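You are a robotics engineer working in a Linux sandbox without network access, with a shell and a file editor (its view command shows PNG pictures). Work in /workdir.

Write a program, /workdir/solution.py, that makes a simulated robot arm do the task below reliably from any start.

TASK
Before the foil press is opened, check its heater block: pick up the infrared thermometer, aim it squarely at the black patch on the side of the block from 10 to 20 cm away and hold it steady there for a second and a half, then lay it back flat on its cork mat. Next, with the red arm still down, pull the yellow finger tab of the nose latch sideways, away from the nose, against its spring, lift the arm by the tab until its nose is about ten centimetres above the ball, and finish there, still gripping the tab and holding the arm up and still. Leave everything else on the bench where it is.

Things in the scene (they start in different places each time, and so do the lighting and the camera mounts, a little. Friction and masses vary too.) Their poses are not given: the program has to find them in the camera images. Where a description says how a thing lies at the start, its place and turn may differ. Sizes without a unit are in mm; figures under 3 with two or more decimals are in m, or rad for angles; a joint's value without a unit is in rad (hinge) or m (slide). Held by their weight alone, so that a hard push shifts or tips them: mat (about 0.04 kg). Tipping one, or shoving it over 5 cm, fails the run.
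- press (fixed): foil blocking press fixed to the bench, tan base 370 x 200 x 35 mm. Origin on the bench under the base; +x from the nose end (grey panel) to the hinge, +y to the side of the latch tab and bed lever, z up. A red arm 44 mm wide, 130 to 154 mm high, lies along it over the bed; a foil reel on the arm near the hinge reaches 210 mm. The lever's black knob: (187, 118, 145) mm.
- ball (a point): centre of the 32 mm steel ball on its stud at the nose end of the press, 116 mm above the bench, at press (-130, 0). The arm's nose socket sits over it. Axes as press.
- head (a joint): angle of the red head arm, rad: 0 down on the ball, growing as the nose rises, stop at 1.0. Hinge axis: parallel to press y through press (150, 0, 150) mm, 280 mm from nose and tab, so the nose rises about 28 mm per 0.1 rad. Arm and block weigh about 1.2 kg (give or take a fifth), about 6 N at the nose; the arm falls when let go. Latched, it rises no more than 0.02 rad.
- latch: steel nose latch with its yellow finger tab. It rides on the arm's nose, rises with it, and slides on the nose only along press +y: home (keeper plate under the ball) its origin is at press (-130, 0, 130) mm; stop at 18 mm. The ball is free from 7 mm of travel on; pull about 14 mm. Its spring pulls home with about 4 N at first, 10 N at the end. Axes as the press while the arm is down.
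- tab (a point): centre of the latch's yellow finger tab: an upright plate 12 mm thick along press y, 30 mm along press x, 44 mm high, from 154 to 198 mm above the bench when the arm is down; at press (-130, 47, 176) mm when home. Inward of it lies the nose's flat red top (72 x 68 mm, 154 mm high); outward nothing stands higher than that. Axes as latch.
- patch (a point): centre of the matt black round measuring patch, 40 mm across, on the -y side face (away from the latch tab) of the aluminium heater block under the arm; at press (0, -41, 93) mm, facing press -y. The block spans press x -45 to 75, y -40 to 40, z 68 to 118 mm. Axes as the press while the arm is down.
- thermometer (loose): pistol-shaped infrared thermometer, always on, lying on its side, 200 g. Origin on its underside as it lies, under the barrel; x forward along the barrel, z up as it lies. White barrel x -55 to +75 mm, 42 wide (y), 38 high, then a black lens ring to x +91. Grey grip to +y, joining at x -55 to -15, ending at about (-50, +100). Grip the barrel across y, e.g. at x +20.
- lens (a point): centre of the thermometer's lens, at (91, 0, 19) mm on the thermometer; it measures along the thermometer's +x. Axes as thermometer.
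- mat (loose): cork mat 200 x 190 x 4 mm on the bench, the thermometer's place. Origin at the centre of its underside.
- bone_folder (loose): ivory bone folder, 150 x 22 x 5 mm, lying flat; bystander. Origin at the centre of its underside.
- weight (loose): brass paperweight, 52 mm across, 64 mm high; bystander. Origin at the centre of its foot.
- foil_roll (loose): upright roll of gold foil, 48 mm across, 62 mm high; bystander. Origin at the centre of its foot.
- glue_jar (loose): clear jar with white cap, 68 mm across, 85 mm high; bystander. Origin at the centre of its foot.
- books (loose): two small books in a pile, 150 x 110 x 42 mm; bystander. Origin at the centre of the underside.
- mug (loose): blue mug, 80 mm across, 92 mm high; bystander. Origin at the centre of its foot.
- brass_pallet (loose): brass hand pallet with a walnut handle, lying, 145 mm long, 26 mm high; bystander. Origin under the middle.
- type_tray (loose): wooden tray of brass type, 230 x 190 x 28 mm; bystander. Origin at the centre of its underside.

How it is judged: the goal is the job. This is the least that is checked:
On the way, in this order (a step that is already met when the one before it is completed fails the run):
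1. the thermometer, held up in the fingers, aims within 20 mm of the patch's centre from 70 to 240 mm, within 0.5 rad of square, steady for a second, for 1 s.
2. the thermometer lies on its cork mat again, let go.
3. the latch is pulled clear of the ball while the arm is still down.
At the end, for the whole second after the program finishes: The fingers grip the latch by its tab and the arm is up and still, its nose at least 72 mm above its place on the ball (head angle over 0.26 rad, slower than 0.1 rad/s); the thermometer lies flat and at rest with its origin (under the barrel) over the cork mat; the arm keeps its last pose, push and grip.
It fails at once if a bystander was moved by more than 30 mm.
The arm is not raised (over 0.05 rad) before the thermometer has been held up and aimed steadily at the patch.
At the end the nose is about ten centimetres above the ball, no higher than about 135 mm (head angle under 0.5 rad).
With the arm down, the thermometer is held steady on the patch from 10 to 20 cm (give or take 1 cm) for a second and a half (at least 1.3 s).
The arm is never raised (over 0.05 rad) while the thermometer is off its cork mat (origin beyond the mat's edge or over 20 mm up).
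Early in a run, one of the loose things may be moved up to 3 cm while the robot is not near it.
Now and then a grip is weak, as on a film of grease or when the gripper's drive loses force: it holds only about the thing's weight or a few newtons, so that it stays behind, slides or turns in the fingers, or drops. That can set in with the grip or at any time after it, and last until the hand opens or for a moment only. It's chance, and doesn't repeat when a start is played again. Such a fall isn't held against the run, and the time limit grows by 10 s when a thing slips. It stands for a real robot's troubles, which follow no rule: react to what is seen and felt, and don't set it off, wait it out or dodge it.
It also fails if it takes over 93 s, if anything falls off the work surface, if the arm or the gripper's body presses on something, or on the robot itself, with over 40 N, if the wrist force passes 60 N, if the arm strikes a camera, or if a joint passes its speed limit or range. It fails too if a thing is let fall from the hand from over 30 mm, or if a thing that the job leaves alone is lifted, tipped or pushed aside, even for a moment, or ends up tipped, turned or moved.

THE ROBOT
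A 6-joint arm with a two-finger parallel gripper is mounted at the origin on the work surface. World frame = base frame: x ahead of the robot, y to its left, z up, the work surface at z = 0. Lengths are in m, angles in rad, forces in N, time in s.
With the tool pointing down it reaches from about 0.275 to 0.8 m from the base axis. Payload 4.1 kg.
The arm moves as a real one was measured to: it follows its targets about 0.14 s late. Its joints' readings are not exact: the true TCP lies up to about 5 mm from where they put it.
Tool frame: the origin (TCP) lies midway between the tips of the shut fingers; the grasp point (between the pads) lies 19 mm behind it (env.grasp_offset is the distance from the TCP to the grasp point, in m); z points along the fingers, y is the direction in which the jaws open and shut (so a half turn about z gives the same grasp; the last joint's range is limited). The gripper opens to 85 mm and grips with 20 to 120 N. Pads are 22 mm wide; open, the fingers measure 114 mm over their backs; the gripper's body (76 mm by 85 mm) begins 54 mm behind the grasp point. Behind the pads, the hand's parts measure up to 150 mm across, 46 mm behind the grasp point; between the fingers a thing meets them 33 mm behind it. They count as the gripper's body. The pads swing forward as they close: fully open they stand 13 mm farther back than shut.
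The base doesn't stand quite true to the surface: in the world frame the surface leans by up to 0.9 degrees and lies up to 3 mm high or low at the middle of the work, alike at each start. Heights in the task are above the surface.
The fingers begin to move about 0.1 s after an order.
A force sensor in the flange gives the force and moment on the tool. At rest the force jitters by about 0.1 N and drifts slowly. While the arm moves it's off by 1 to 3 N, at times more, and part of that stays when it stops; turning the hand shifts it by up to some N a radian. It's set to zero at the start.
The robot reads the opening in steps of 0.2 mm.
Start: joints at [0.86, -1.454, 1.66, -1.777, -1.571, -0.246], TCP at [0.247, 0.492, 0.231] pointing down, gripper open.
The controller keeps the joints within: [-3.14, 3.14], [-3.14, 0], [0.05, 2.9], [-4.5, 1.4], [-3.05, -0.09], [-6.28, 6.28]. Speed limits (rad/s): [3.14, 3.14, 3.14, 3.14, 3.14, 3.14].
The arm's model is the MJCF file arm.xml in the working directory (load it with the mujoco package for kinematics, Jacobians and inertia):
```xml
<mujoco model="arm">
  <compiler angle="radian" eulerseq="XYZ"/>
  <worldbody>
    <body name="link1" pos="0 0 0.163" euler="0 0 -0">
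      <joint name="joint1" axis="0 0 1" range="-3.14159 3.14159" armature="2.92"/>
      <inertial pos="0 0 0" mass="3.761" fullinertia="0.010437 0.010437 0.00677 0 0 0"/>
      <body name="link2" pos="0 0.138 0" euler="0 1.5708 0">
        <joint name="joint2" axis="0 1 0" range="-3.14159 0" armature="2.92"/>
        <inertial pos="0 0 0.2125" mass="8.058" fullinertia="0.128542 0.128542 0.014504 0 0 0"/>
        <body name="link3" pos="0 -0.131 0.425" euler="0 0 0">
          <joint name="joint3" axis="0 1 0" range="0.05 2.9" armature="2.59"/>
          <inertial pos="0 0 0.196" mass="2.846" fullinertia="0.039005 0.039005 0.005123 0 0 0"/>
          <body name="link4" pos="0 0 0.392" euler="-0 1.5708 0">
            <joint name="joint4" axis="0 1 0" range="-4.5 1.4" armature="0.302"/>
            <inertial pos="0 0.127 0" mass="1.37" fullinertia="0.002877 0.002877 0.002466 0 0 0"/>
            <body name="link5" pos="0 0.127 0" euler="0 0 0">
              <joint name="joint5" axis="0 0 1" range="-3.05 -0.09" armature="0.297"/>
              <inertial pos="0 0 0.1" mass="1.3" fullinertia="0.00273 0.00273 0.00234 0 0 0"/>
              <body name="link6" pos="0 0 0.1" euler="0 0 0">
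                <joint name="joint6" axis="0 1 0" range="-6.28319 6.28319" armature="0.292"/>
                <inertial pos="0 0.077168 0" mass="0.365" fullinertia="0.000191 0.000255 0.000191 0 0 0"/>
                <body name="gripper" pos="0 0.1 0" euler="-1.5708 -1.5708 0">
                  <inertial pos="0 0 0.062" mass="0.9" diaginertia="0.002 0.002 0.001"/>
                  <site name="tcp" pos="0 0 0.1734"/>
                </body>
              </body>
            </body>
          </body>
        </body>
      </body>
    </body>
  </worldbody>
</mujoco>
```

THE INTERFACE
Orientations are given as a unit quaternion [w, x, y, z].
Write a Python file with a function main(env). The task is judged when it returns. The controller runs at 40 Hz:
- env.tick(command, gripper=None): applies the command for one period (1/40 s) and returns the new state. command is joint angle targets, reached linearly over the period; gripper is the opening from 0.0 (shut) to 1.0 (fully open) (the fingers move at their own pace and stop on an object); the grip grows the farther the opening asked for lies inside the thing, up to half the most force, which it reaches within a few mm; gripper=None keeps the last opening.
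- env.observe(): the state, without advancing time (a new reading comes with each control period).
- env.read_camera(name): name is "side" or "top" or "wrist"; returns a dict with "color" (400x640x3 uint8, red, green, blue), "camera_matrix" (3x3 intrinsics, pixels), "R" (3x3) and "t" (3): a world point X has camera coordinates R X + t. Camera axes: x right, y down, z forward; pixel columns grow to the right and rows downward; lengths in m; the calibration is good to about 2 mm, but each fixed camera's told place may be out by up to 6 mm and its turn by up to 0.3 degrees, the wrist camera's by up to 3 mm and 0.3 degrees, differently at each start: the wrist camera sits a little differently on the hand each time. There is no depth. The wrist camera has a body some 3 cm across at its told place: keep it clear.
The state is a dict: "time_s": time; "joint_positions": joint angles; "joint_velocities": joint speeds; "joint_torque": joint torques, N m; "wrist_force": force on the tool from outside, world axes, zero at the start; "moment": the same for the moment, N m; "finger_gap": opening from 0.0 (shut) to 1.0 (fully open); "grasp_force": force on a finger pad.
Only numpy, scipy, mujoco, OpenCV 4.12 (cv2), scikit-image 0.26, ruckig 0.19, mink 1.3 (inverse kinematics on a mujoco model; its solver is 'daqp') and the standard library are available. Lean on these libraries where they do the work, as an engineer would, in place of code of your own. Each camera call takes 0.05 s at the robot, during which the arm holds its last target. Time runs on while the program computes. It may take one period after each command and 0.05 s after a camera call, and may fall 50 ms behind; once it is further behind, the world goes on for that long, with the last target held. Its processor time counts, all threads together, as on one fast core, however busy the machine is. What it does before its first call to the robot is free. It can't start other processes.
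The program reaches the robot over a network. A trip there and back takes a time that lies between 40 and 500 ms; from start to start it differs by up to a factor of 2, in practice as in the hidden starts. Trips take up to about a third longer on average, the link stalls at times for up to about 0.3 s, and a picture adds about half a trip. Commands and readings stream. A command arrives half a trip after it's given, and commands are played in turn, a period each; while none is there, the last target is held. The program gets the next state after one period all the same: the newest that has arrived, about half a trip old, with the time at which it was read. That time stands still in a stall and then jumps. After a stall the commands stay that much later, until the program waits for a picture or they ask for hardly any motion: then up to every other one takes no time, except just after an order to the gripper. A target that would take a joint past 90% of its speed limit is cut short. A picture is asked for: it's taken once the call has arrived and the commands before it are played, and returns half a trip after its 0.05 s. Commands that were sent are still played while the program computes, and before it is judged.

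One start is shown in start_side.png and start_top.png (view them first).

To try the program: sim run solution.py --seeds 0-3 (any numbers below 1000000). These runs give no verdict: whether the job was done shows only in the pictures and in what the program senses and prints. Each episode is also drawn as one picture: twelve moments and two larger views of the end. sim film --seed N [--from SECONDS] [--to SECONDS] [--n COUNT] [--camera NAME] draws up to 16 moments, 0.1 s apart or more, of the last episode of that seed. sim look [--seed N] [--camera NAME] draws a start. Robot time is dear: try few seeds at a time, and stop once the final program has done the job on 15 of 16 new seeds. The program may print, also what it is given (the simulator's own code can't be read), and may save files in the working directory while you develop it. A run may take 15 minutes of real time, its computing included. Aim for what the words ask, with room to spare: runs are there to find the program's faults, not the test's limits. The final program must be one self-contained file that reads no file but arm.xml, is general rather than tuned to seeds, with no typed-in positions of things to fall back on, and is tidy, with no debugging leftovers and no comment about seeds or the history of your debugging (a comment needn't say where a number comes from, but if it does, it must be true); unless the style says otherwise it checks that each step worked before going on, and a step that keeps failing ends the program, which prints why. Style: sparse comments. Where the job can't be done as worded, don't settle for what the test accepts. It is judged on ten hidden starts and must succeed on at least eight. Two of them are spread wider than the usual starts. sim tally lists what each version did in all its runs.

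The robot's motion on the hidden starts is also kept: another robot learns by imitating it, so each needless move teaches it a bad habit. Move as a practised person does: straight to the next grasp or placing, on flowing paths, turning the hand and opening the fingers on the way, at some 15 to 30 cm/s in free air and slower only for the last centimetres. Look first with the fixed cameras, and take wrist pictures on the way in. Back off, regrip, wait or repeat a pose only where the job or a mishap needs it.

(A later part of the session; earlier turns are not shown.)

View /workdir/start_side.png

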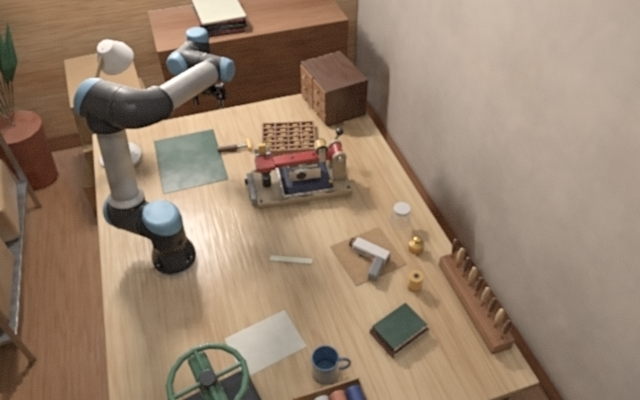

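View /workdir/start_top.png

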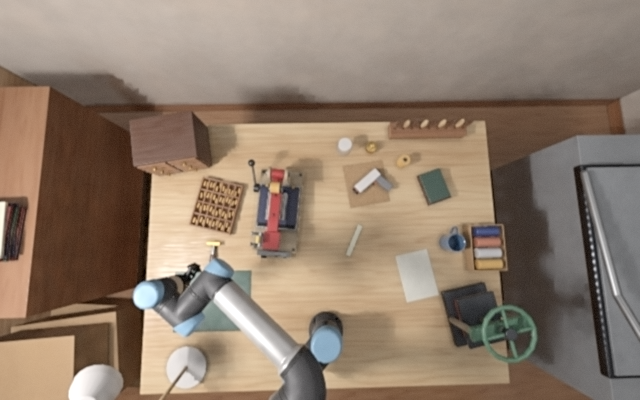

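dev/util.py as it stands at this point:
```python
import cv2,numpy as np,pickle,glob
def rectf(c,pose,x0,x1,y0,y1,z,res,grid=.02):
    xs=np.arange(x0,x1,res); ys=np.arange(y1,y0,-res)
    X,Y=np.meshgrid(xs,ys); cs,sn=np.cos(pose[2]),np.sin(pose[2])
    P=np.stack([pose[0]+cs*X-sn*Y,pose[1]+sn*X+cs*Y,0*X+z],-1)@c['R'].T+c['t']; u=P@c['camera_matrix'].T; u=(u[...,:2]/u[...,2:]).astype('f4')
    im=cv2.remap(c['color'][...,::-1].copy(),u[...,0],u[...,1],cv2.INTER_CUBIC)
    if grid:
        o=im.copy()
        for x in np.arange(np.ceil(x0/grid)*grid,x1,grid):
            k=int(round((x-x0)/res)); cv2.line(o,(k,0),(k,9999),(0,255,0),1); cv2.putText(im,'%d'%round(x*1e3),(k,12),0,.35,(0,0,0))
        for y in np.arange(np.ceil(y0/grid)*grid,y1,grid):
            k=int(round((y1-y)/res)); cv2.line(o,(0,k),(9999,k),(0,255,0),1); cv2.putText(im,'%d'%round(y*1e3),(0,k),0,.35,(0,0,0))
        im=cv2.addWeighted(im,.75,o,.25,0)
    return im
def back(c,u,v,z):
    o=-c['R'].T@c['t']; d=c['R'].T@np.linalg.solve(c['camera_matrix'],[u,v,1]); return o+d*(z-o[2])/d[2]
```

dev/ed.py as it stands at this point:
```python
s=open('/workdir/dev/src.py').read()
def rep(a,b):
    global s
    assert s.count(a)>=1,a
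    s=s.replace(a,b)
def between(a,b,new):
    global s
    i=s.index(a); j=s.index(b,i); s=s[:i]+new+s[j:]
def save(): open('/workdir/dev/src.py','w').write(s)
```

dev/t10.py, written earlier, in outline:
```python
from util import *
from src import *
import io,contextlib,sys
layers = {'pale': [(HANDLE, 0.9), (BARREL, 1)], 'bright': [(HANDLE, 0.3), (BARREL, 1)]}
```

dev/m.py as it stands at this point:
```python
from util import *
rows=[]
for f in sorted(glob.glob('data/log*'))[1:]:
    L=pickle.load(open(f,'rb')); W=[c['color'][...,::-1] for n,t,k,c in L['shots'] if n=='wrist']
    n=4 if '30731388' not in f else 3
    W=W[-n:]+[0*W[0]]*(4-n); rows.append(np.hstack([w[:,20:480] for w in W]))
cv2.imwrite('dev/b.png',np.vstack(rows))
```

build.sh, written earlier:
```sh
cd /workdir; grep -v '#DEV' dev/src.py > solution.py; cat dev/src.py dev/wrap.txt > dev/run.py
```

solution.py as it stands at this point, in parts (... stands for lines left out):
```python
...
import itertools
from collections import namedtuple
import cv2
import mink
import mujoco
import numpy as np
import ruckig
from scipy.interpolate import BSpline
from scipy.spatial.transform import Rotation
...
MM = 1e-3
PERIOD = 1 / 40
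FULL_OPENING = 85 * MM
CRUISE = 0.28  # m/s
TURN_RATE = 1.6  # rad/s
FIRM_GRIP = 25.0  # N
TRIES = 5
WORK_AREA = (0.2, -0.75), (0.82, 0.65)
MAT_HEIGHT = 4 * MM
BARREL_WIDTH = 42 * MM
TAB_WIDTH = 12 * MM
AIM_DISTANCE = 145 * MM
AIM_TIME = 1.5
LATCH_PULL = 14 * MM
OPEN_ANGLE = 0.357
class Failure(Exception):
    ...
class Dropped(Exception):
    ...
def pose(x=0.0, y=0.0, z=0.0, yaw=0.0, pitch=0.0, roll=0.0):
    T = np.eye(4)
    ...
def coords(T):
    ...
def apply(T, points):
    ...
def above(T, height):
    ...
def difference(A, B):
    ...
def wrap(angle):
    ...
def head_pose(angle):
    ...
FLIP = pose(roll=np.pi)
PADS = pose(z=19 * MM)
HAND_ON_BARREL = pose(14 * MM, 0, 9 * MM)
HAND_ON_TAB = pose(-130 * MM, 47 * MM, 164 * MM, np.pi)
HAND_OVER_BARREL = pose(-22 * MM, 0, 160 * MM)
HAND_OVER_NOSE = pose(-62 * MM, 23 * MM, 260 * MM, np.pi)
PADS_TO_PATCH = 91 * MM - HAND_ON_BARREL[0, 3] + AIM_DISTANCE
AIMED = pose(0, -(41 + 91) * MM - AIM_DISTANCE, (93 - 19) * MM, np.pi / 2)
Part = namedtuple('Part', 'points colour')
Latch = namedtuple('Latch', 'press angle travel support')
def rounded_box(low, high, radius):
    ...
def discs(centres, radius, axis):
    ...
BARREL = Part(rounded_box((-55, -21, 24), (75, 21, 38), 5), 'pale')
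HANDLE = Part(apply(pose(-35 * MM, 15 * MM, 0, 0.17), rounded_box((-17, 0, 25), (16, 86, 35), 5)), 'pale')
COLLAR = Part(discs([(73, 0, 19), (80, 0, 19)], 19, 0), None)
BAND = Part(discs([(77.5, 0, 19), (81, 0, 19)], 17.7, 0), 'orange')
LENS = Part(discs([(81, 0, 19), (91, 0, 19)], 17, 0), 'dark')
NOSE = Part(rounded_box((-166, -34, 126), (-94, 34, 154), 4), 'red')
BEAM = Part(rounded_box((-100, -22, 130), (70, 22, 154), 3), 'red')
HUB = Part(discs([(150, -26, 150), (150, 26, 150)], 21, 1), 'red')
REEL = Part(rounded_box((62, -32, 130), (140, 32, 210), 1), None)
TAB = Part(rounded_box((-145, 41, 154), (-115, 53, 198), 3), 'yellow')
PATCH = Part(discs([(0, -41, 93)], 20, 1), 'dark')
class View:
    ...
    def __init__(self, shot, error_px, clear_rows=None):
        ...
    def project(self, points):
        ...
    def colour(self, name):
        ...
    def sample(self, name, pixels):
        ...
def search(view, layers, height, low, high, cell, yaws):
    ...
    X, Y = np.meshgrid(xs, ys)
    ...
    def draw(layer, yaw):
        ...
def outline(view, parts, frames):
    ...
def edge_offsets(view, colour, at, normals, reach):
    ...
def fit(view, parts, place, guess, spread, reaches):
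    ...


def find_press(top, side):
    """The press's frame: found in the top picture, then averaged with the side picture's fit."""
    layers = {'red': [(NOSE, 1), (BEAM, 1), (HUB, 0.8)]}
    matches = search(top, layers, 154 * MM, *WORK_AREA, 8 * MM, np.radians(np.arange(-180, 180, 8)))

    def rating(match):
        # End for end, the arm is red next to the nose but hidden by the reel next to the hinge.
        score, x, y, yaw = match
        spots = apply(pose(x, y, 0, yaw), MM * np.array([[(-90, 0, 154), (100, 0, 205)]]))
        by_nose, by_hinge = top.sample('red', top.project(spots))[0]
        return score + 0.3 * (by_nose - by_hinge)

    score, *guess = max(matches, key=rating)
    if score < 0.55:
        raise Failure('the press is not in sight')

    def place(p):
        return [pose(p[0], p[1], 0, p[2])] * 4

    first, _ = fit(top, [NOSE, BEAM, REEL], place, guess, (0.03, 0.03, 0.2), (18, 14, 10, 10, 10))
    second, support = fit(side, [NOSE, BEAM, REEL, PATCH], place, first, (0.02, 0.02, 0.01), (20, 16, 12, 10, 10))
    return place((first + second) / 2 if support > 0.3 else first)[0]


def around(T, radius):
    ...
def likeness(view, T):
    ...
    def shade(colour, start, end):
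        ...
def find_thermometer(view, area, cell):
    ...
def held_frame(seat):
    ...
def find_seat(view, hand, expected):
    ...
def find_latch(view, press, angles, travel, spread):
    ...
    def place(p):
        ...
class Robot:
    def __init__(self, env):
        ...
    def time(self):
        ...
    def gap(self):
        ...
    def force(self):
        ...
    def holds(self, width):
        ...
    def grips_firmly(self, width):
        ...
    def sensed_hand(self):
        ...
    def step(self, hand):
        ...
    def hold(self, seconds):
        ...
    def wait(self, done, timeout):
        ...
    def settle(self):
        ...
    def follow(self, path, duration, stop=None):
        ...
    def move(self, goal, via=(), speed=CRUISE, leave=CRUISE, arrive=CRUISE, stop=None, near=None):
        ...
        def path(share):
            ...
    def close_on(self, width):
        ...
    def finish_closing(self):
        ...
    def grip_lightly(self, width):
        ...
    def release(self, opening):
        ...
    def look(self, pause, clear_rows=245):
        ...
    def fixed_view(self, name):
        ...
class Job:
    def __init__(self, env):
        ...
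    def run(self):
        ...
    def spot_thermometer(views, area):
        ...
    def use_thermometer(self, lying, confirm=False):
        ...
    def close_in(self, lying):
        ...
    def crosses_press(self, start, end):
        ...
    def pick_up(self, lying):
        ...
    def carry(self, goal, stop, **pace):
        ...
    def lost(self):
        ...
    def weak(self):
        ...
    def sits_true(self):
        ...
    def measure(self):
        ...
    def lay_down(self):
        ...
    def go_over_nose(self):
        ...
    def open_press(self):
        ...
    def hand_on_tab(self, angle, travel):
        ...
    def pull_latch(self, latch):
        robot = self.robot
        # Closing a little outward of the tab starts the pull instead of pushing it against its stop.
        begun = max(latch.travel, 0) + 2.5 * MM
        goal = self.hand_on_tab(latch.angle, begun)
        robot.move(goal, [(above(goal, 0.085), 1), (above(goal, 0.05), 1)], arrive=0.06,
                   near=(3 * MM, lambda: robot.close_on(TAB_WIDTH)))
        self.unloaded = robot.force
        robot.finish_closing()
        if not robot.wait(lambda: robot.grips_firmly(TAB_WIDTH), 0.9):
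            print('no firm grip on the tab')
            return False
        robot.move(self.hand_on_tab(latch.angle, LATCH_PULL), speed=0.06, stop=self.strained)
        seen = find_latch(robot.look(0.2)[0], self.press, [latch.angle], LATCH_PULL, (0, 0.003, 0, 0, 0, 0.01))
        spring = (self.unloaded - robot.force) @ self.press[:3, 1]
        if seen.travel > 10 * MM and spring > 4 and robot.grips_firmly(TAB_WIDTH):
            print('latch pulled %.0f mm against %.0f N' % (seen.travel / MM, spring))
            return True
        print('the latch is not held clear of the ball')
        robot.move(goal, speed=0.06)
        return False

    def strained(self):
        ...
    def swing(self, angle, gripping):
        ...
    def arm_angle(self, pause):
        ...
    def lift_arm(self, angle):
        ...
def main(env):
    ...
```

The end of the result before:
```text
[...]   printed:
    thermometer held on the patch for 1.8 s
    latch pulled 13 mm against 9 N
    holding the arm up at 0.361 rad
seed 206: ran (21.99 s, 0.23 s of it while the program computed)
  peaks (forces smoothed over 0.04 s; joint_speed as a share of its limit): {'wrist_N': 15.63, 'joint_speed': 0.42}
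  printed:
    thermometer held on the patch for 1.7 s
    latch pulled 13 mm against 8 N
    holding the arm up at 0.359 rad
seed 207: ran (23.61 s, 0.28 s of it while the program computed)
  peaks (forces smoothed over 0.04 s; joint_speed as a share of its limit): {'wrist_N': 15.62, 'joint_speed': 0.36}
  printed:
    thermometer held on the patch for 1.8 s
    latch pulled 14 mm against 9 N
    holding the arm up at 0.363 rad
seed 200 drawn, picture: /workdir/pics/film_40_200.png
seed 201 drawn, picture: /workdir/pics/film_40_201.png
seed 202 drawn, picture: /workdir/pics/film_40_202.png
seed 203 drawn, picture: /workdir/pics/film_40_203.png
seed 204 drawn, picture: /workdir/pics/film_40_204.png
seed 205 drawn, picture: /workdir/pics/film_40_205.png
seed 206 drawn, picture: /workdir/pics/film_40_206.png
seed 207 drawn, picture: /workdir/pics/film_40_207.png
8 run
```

```bash
cd /workdir; cat > dev/t16.py <<'E'
from util import *
from src import *
d=pickle.load(open(sorted(glob.glob('data/cap*'))[0],'rb')); M=[]
for s in range(120):
    top=View(dict(d['top'],color=cv2.imread(f'looks/top_{s}.png')[...,::-1]),6)
    m=search(top,{'red': [(NOSE, 1), (BEAM, 1), (HUB, 0.8)]},.154,*WORK_AREA,.008,np.radians(np.arange(-180,180,8)))
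    def cue(k): a,b=top.sample('red',top.project(apply(pose(k[1],k[2],0,k[3]),MM*np.array([[(-90,0,154),(100,0,205)]]))))[0]; return a,b
    f=max(k for k in m if abs(k[3])<1); r=max(k for k in m if abs(k[3])>2); M.append([s,f[0],*cue(f),r[0],*cue(r)])
    if f[0]-r[0]<.06: print(s,np.round(f,3),np.round(cue(f),2),np.round(r,3),np.round(cue(r),2))
M=np.array(M); print(M.min(0).round(2),M.max(0).round(2))
E
OMP_NUM_THREADS=1 python dev/t16.py
```

View /workdir/pics/film_40_204.png

```text
91 [ 0.803  0.52   0.266 -0.07 ] [0.51 0.1 ] [ 0.77   0.424  0.274 -3.142] [0.55 0.  ]
96 [ 0.773  0.536  0.298 -0.07 ] [0.38 0.  ] [ 0.72   0.44   0.298 -3.142] [0.33 0.  ]
114 [ 0.826  0.544  0.202 -0.07 ] [0.6 0. ] [ 0.778  0.448  0.202 -3.142] [0.51 0.  ]
[0.   0.77 0.34 0.   0.67 0.3  0.  ] [1.19e+02 9.30e-01 7.00e-01 1.20e-01 7.80e-01 6.90e-01 4.00e-02]
```

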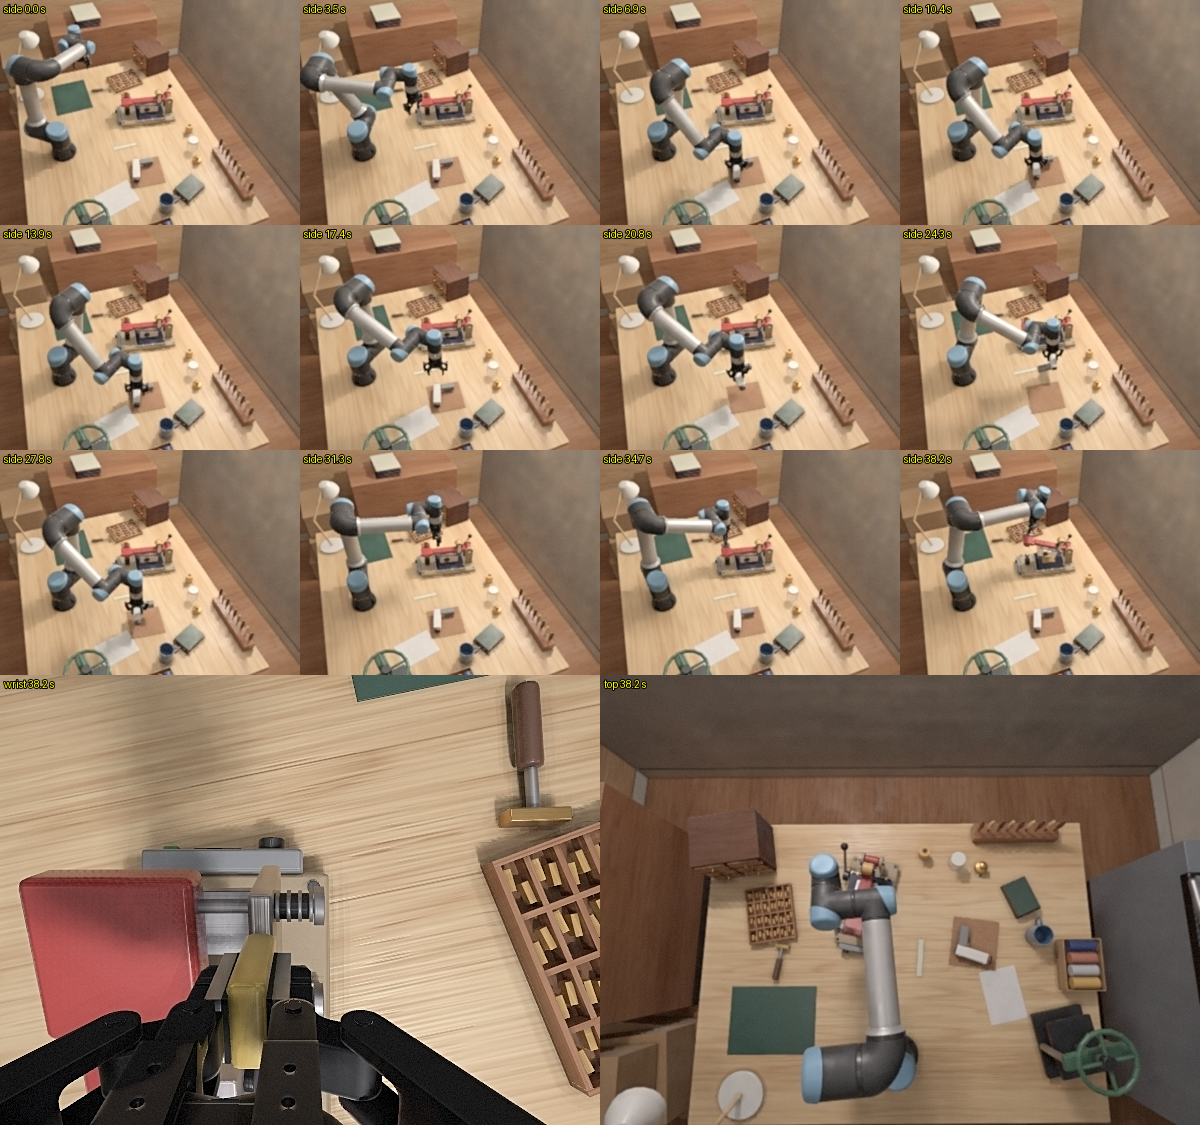

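```bash
cd /workdir; PYTHONPATH=dev python - <<'E'
from ed import *
between("    def rating(match):","    score, *guess",'''    def rating(match):
        # The arm also matches end for end; only the right way round is it red on both sides of the reel.
        score, x, y, yaw = match
        spots = apply(pose(x, y, 0, yaw), MM * np.array([[(-85, 0, 154), (30, 0, 154), (150, 0, 170), (100, 0, 205)]]))
        *reds, reel = top.sample('red', top.project(spots))[0]
        return score + min(reds) - reel

''')
rep("8 * MM, np.radians(np.arange(-180, 180, 8))","7 * MM, np.radians(np.arange(-180, 180, 6))")
save()
E
sh dev/build.sh; for s in $(seq 120 239); do p=$(sim look --seed $((s+1000)) --camera top | sed 's/picture: //'); mv $p looks/top_$s.png; done
cat > dev/t16.py <<'E'
from util import *
from src import *
import src; src.print=lambda *a:None
d=pickle.load(open(sorted(glob.glob('data/cap*'))[0],'rb')); M=[]; blank=View(dict(d['side'],color=np.zeros((400,640,3),'u1')),6)
from t10 import rank
for s in range(240):
    top=View(dict(d['top'],color=cv2.imread(f'looks/top_{s}.png')[...,::-1]),6)
    m=search(top,{'red': [(NOSE, 1), (BEAM, 1), (HUB, 0.8)]},.154,*WORK_AREA,.007,np.radians(np.arange(-180,180,6)))
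    def rt(k): *r,e=top.sample('red',top.project(apply(pose(k[1],k[2],0,k[3]),MM*np.array([[(-85,0,154),(30,0,154),(150,0,170),(100,0,205)]]))))[0]; return k[0]+min(r)-e
    f=max((k for k in m if abs(k[3])<1),key=rt); r=max((k for k in m if abs(k[3])>1),key=rt); p=coords(find_press(top,blank)); g=max(m)
    b,o=rank(top,WORK_AREA,.006); T=find_thermometer(top,WORK_AREA,.006)
    M.append([f[0],rt(f)-rt(r),p[0],p[1],p[3],abs(f[3]-p[3]),np.hypot(f[1]-p[0],f[2]-p[1]),b[0],b[0]-o,T is not None,b[1],b[2]])
M=np.array(M); np.set_printoptions(precision=3,suppress=True,linewidth=150); print(M.min(0),M.max(0),M.argmin(0),M.argmax(0),sep='\n')
E
OMP_NUM_THREADS=1 python dev/t16.py; awk 'length>120' solution.py
```

```text
[ 0.782  0.44   0.465  0.009 -0.342  0.     0.     0.833  0.117  1.     0.356 -0.498]
[ 0.921  0.866  0.648  0.348  0.122  0.073  0.01   0.944  0.383  1.     0.662 -0.126]
[169  96  52 205  67 231 146  71 195   0  79 119]
[ 65 109  55 229 206 121  16  48 213   0  48  53]
```

```bash
cd /workdir; sed -i 's/seen.travel > 10 \* MM/seen.travel > 8.5 * MM/' dev/src.py; sh dev/build.sh; md5sum solution.py; sim run solution.py --seeds 300-307 | grep -v drawn; sim run solution.py --seeds 308-315 | grep -v drawn
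```

```text
0e677246040d322b9c3fab010a1a66b6  solution.py
seed 300: ran (20.43 s, 0.24 s of it while the program computed)
  peaks (forces smoothed over 0.04 s; joint_speed as a share of its limit): {'wrist_N': 10.89, 'joint_speed': 0.29}
  printed:
    thermometer held on the patch for 1.7 s
    latch pulled 14 mm against 9 N
    holding the arm up at 0.358 rad
seed 301: ran (26.26 s, 0.45 s of it while the program computed)
  peaks (forces smoothed over 0.04 s; joint_speed as a share of its limit): {'wrist_N': 31.31, 'joint_speed': 0.26}
  printed:
    the grip on the thermometer weakened at 7.2 s
    the thermometer slipped out at 7.6 s
    thermometer held on the patch for 1.7 s
    latch pulled 13 mm against 8 N
    holding the arm up at 0.359 rad
seed 302: ran (23.87 s, 0.26 s of it while the program computed)
  peaks (forces smoothed over 0.04 s; joint_speed as a share of its limit): {'wrist_N': 13.42, 'joint_speed': 0.25}
  printed:
    thermometer held on the patch for 1.7 s
    latch pulled 15 mm against 9 N
    holding the arm up at 0.363 rad
seed 303: ran (23.81 s, 0.24 s of it while the program computed)
  peaks (forces smoothed over 0.04 s; joint_speed as a share of its limit): {'wrist_N': 13.75, 'joint_speed': 0.29}
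  printed:
    thermometer held on the patch for 1.8 s
    latch pulled 15 mm against 9 N
    holding the arm up at 0.363 rad
seed 304: ran (22.06 s, 0.3 s of it while the program computed)
  peaks (forces smoothed over 0.04 s; joint_speed as a share of its limit): {'wrist_N': 18.19, 'joint_speed': 0.28}
  printed:
    thermometer held on the patch for 1.8 s
    latch pulled 15 mm against 9 N
    holding the arm up at 0.361 rad
seed 305: ran (24.01 s, 0.27 s of it while the program computed)
  peaks (forces smoothed over 0.04 s; joint_speed as a share of its limit): {'wrist_N': 16.85, 'joint_speed': 0.34}
  printed:
    thermometer held on the patch for 1.8 s
    latch pulled 12 mm against 9 N
    holding the arm up at 0.360 rad
seed 306: ran (20.66 s, 0.23 s of it while the program computed)
  peaks (forces smoothed over 0.04 s; joint_speed as a share of its limit): {'wrist_N': 11.98, 'joint_speed': 0.29}
  printed:
    thermometer held on the patch for 1.7 s
    latch pulled 12 mm against 10 N
    holding the arm up at 0.359 rad
seed 307: ran (27.72 s, 0.45 s of it while the program computed)
  peaks (forces smoothed over 0.04 s; joint_speed as a share of its limit): {'wrist_N': 14.37, 'joint_speed': 0.3}
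  printed:
    the grip on the thermometer weakened at 7.1 s
    thermometer held on the patch for 1.7 s
    latch pulled 14 mm against 9 N
    holding the arm up at 0.359 rad
8 run
seed 308: ran (23.14 s, 0.31 s of it while the program computed)
  peaks (forces smoothed over 0.04 s; joint_speed as a share of its limit): {'wrist_N': 10.68, 'joint_speed': 0.26}
  printed:
    thermometer held on the patch for 1.7 s
    latch pulled 13 mm against 9 N
    holding the arm up at 0.358 rad
seed 309: ran (20.25 s, 0.29 s of it while the program computed)
  peaks (forces smoothed over 0.04 s; joint_speed as a share of its limit): {'wrist_N': 15.35, 'joint_speed': 0.29}
  printed:
    thermometer held on the patch for 1.7 s
    latch pulled 13 mm against 9 N
    holding the arm up at 0.360 rad
seed 310: ran (23.96 s, 0.27 s of it while the program computed)
  peaks (forces smoothed over 0.04 s; joint_speed as a share of its limit): {'wrist_N': 13.18, 'joint_speed': 0.32}
  printed:
    no firm grip on the thermometer
    thermometer held on the patch for 1.7 s
    latch pulled 14 mm against 10 N
    holding the arm up at 0.359 rad
seed 311: ran (30.84 s, 0.42 s of it while the program computed)
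  peaks (forces smoothed over 0.04 s; joint_speed as a share of its limit): {'wrist_N': 15.59, 'joint_speed': 0.25}
  printed:
    the thermometer has shifted in the fingers at 9.2 s
    thermometer held on the patch for 1.9 s
    latch pulled 13 mm against 9 N
    holding the arm up at 0.359 rad
seed 312: ran (21.77 s, 0.24 s of it while the program computed)
  peaks (forces smoothed over 0.04 s; joint_speed as a share of its limit): {'wrist_N': 11.6, 'joint_speed': 0.28}
  printed:
    thermometer held on the patch for 1.7 s
    latch pulled 14 mm against 9 N
    holding the arm up at 0.363 rad
seed 313: ran (21.54 s, 0.34 s of it while the program computed)
  peaks (forces smoothed over 0.04 s; joint_speed as a share of its limit): {'wrist_N': 11.28, 'joint_speed': 0.24}
  printed:
    thermometer held on the patch for 1.8 s
    latch pulled 14 mm against 8 N
    holding the arm up at 0.359 rad
seed 314: ran (22.42 s, 0.26 s of it while the program computed)
  peaks (forces smoothed over 0.04 s; joint_speed as a share of its limit): {'wrist_N': 14.38, 'joint_speed': 0.51}
  printed:
    thermometer held on the patch for 1.7 s
    latch pulled 12 mm against 9 N
    holding the arm up at 0.354 rad
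seed 315: ran (28.19 s, 0.41 s of it while the program computed)
  peaks (forces smoothed over 0.04 s; joint_speed as a share of its limit): {'wrist_N': 12.02, 'joint_speed': 0.32}
  printed:
    the grip on the thermometer weakened at 7.2 s
    thermometer held on the patch for 1.8 s
    latch pulled 12 mm against 10 N
    holding the arm up at 0.358 rad
8 run
```

```bash
cd /workdir; for s in $(seq 300 315); do p=$(sim look --seed $s --camera top | sed 's/picture: //'); mv $p looks/top_$s.png; done
cat > dev/m.py <<'E'
from util import *
T=[];S=[]
for s in range(300,316):
    f=cv2.imread(glob.glob(f'pics/film_*_{s}.png')[-1]); e=f[675:,600:]
    a=cv2.imread(f'looks/top_{s}.png'); a=cv2.resize(a,(720,450),interpolation=2)[:,60:660]
    t=np.hstack([a[135:365,170:480],e[135:365,170:480]]); cv2.putText(t,str(s),(3,15),0,.5,(255,0,0),2); T.append(t)
    S.append(cv2.resize(f[450:675,900:][20:190,50:260],None,fx=2,fy=2,interpolation=2))
T+= [0*T[0]]*2
cv2.imwrite('dev/a.png',np.vstack([np.hstack(T[i:i+3]) for i in range(0,18,3)])); cv2.imwrite('dev/b.png',np.vstack([np.hstack(S[i:i+4]) for i in range(0,16,4)]))
E
python dev/m.py; a=$(sim film --seed 311 --from 6.6 --to 11.1 --n 12 --camera wrist | sed 's/picture: //'); b=$(sim film --seed 301 --from 6.4 --to 9.0 --n 12 --camera wrist| sed 's/picture: //'); python -c "
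import cv2,numpy as np; cv2.imwrite('dev/c.png',np.vstack([cv2.imread('$a'),cv2.imread('$b')]))"
```

View /workdir/dev/a.png

View /workdir/dev/b.png

View /workdir/dev/c.png

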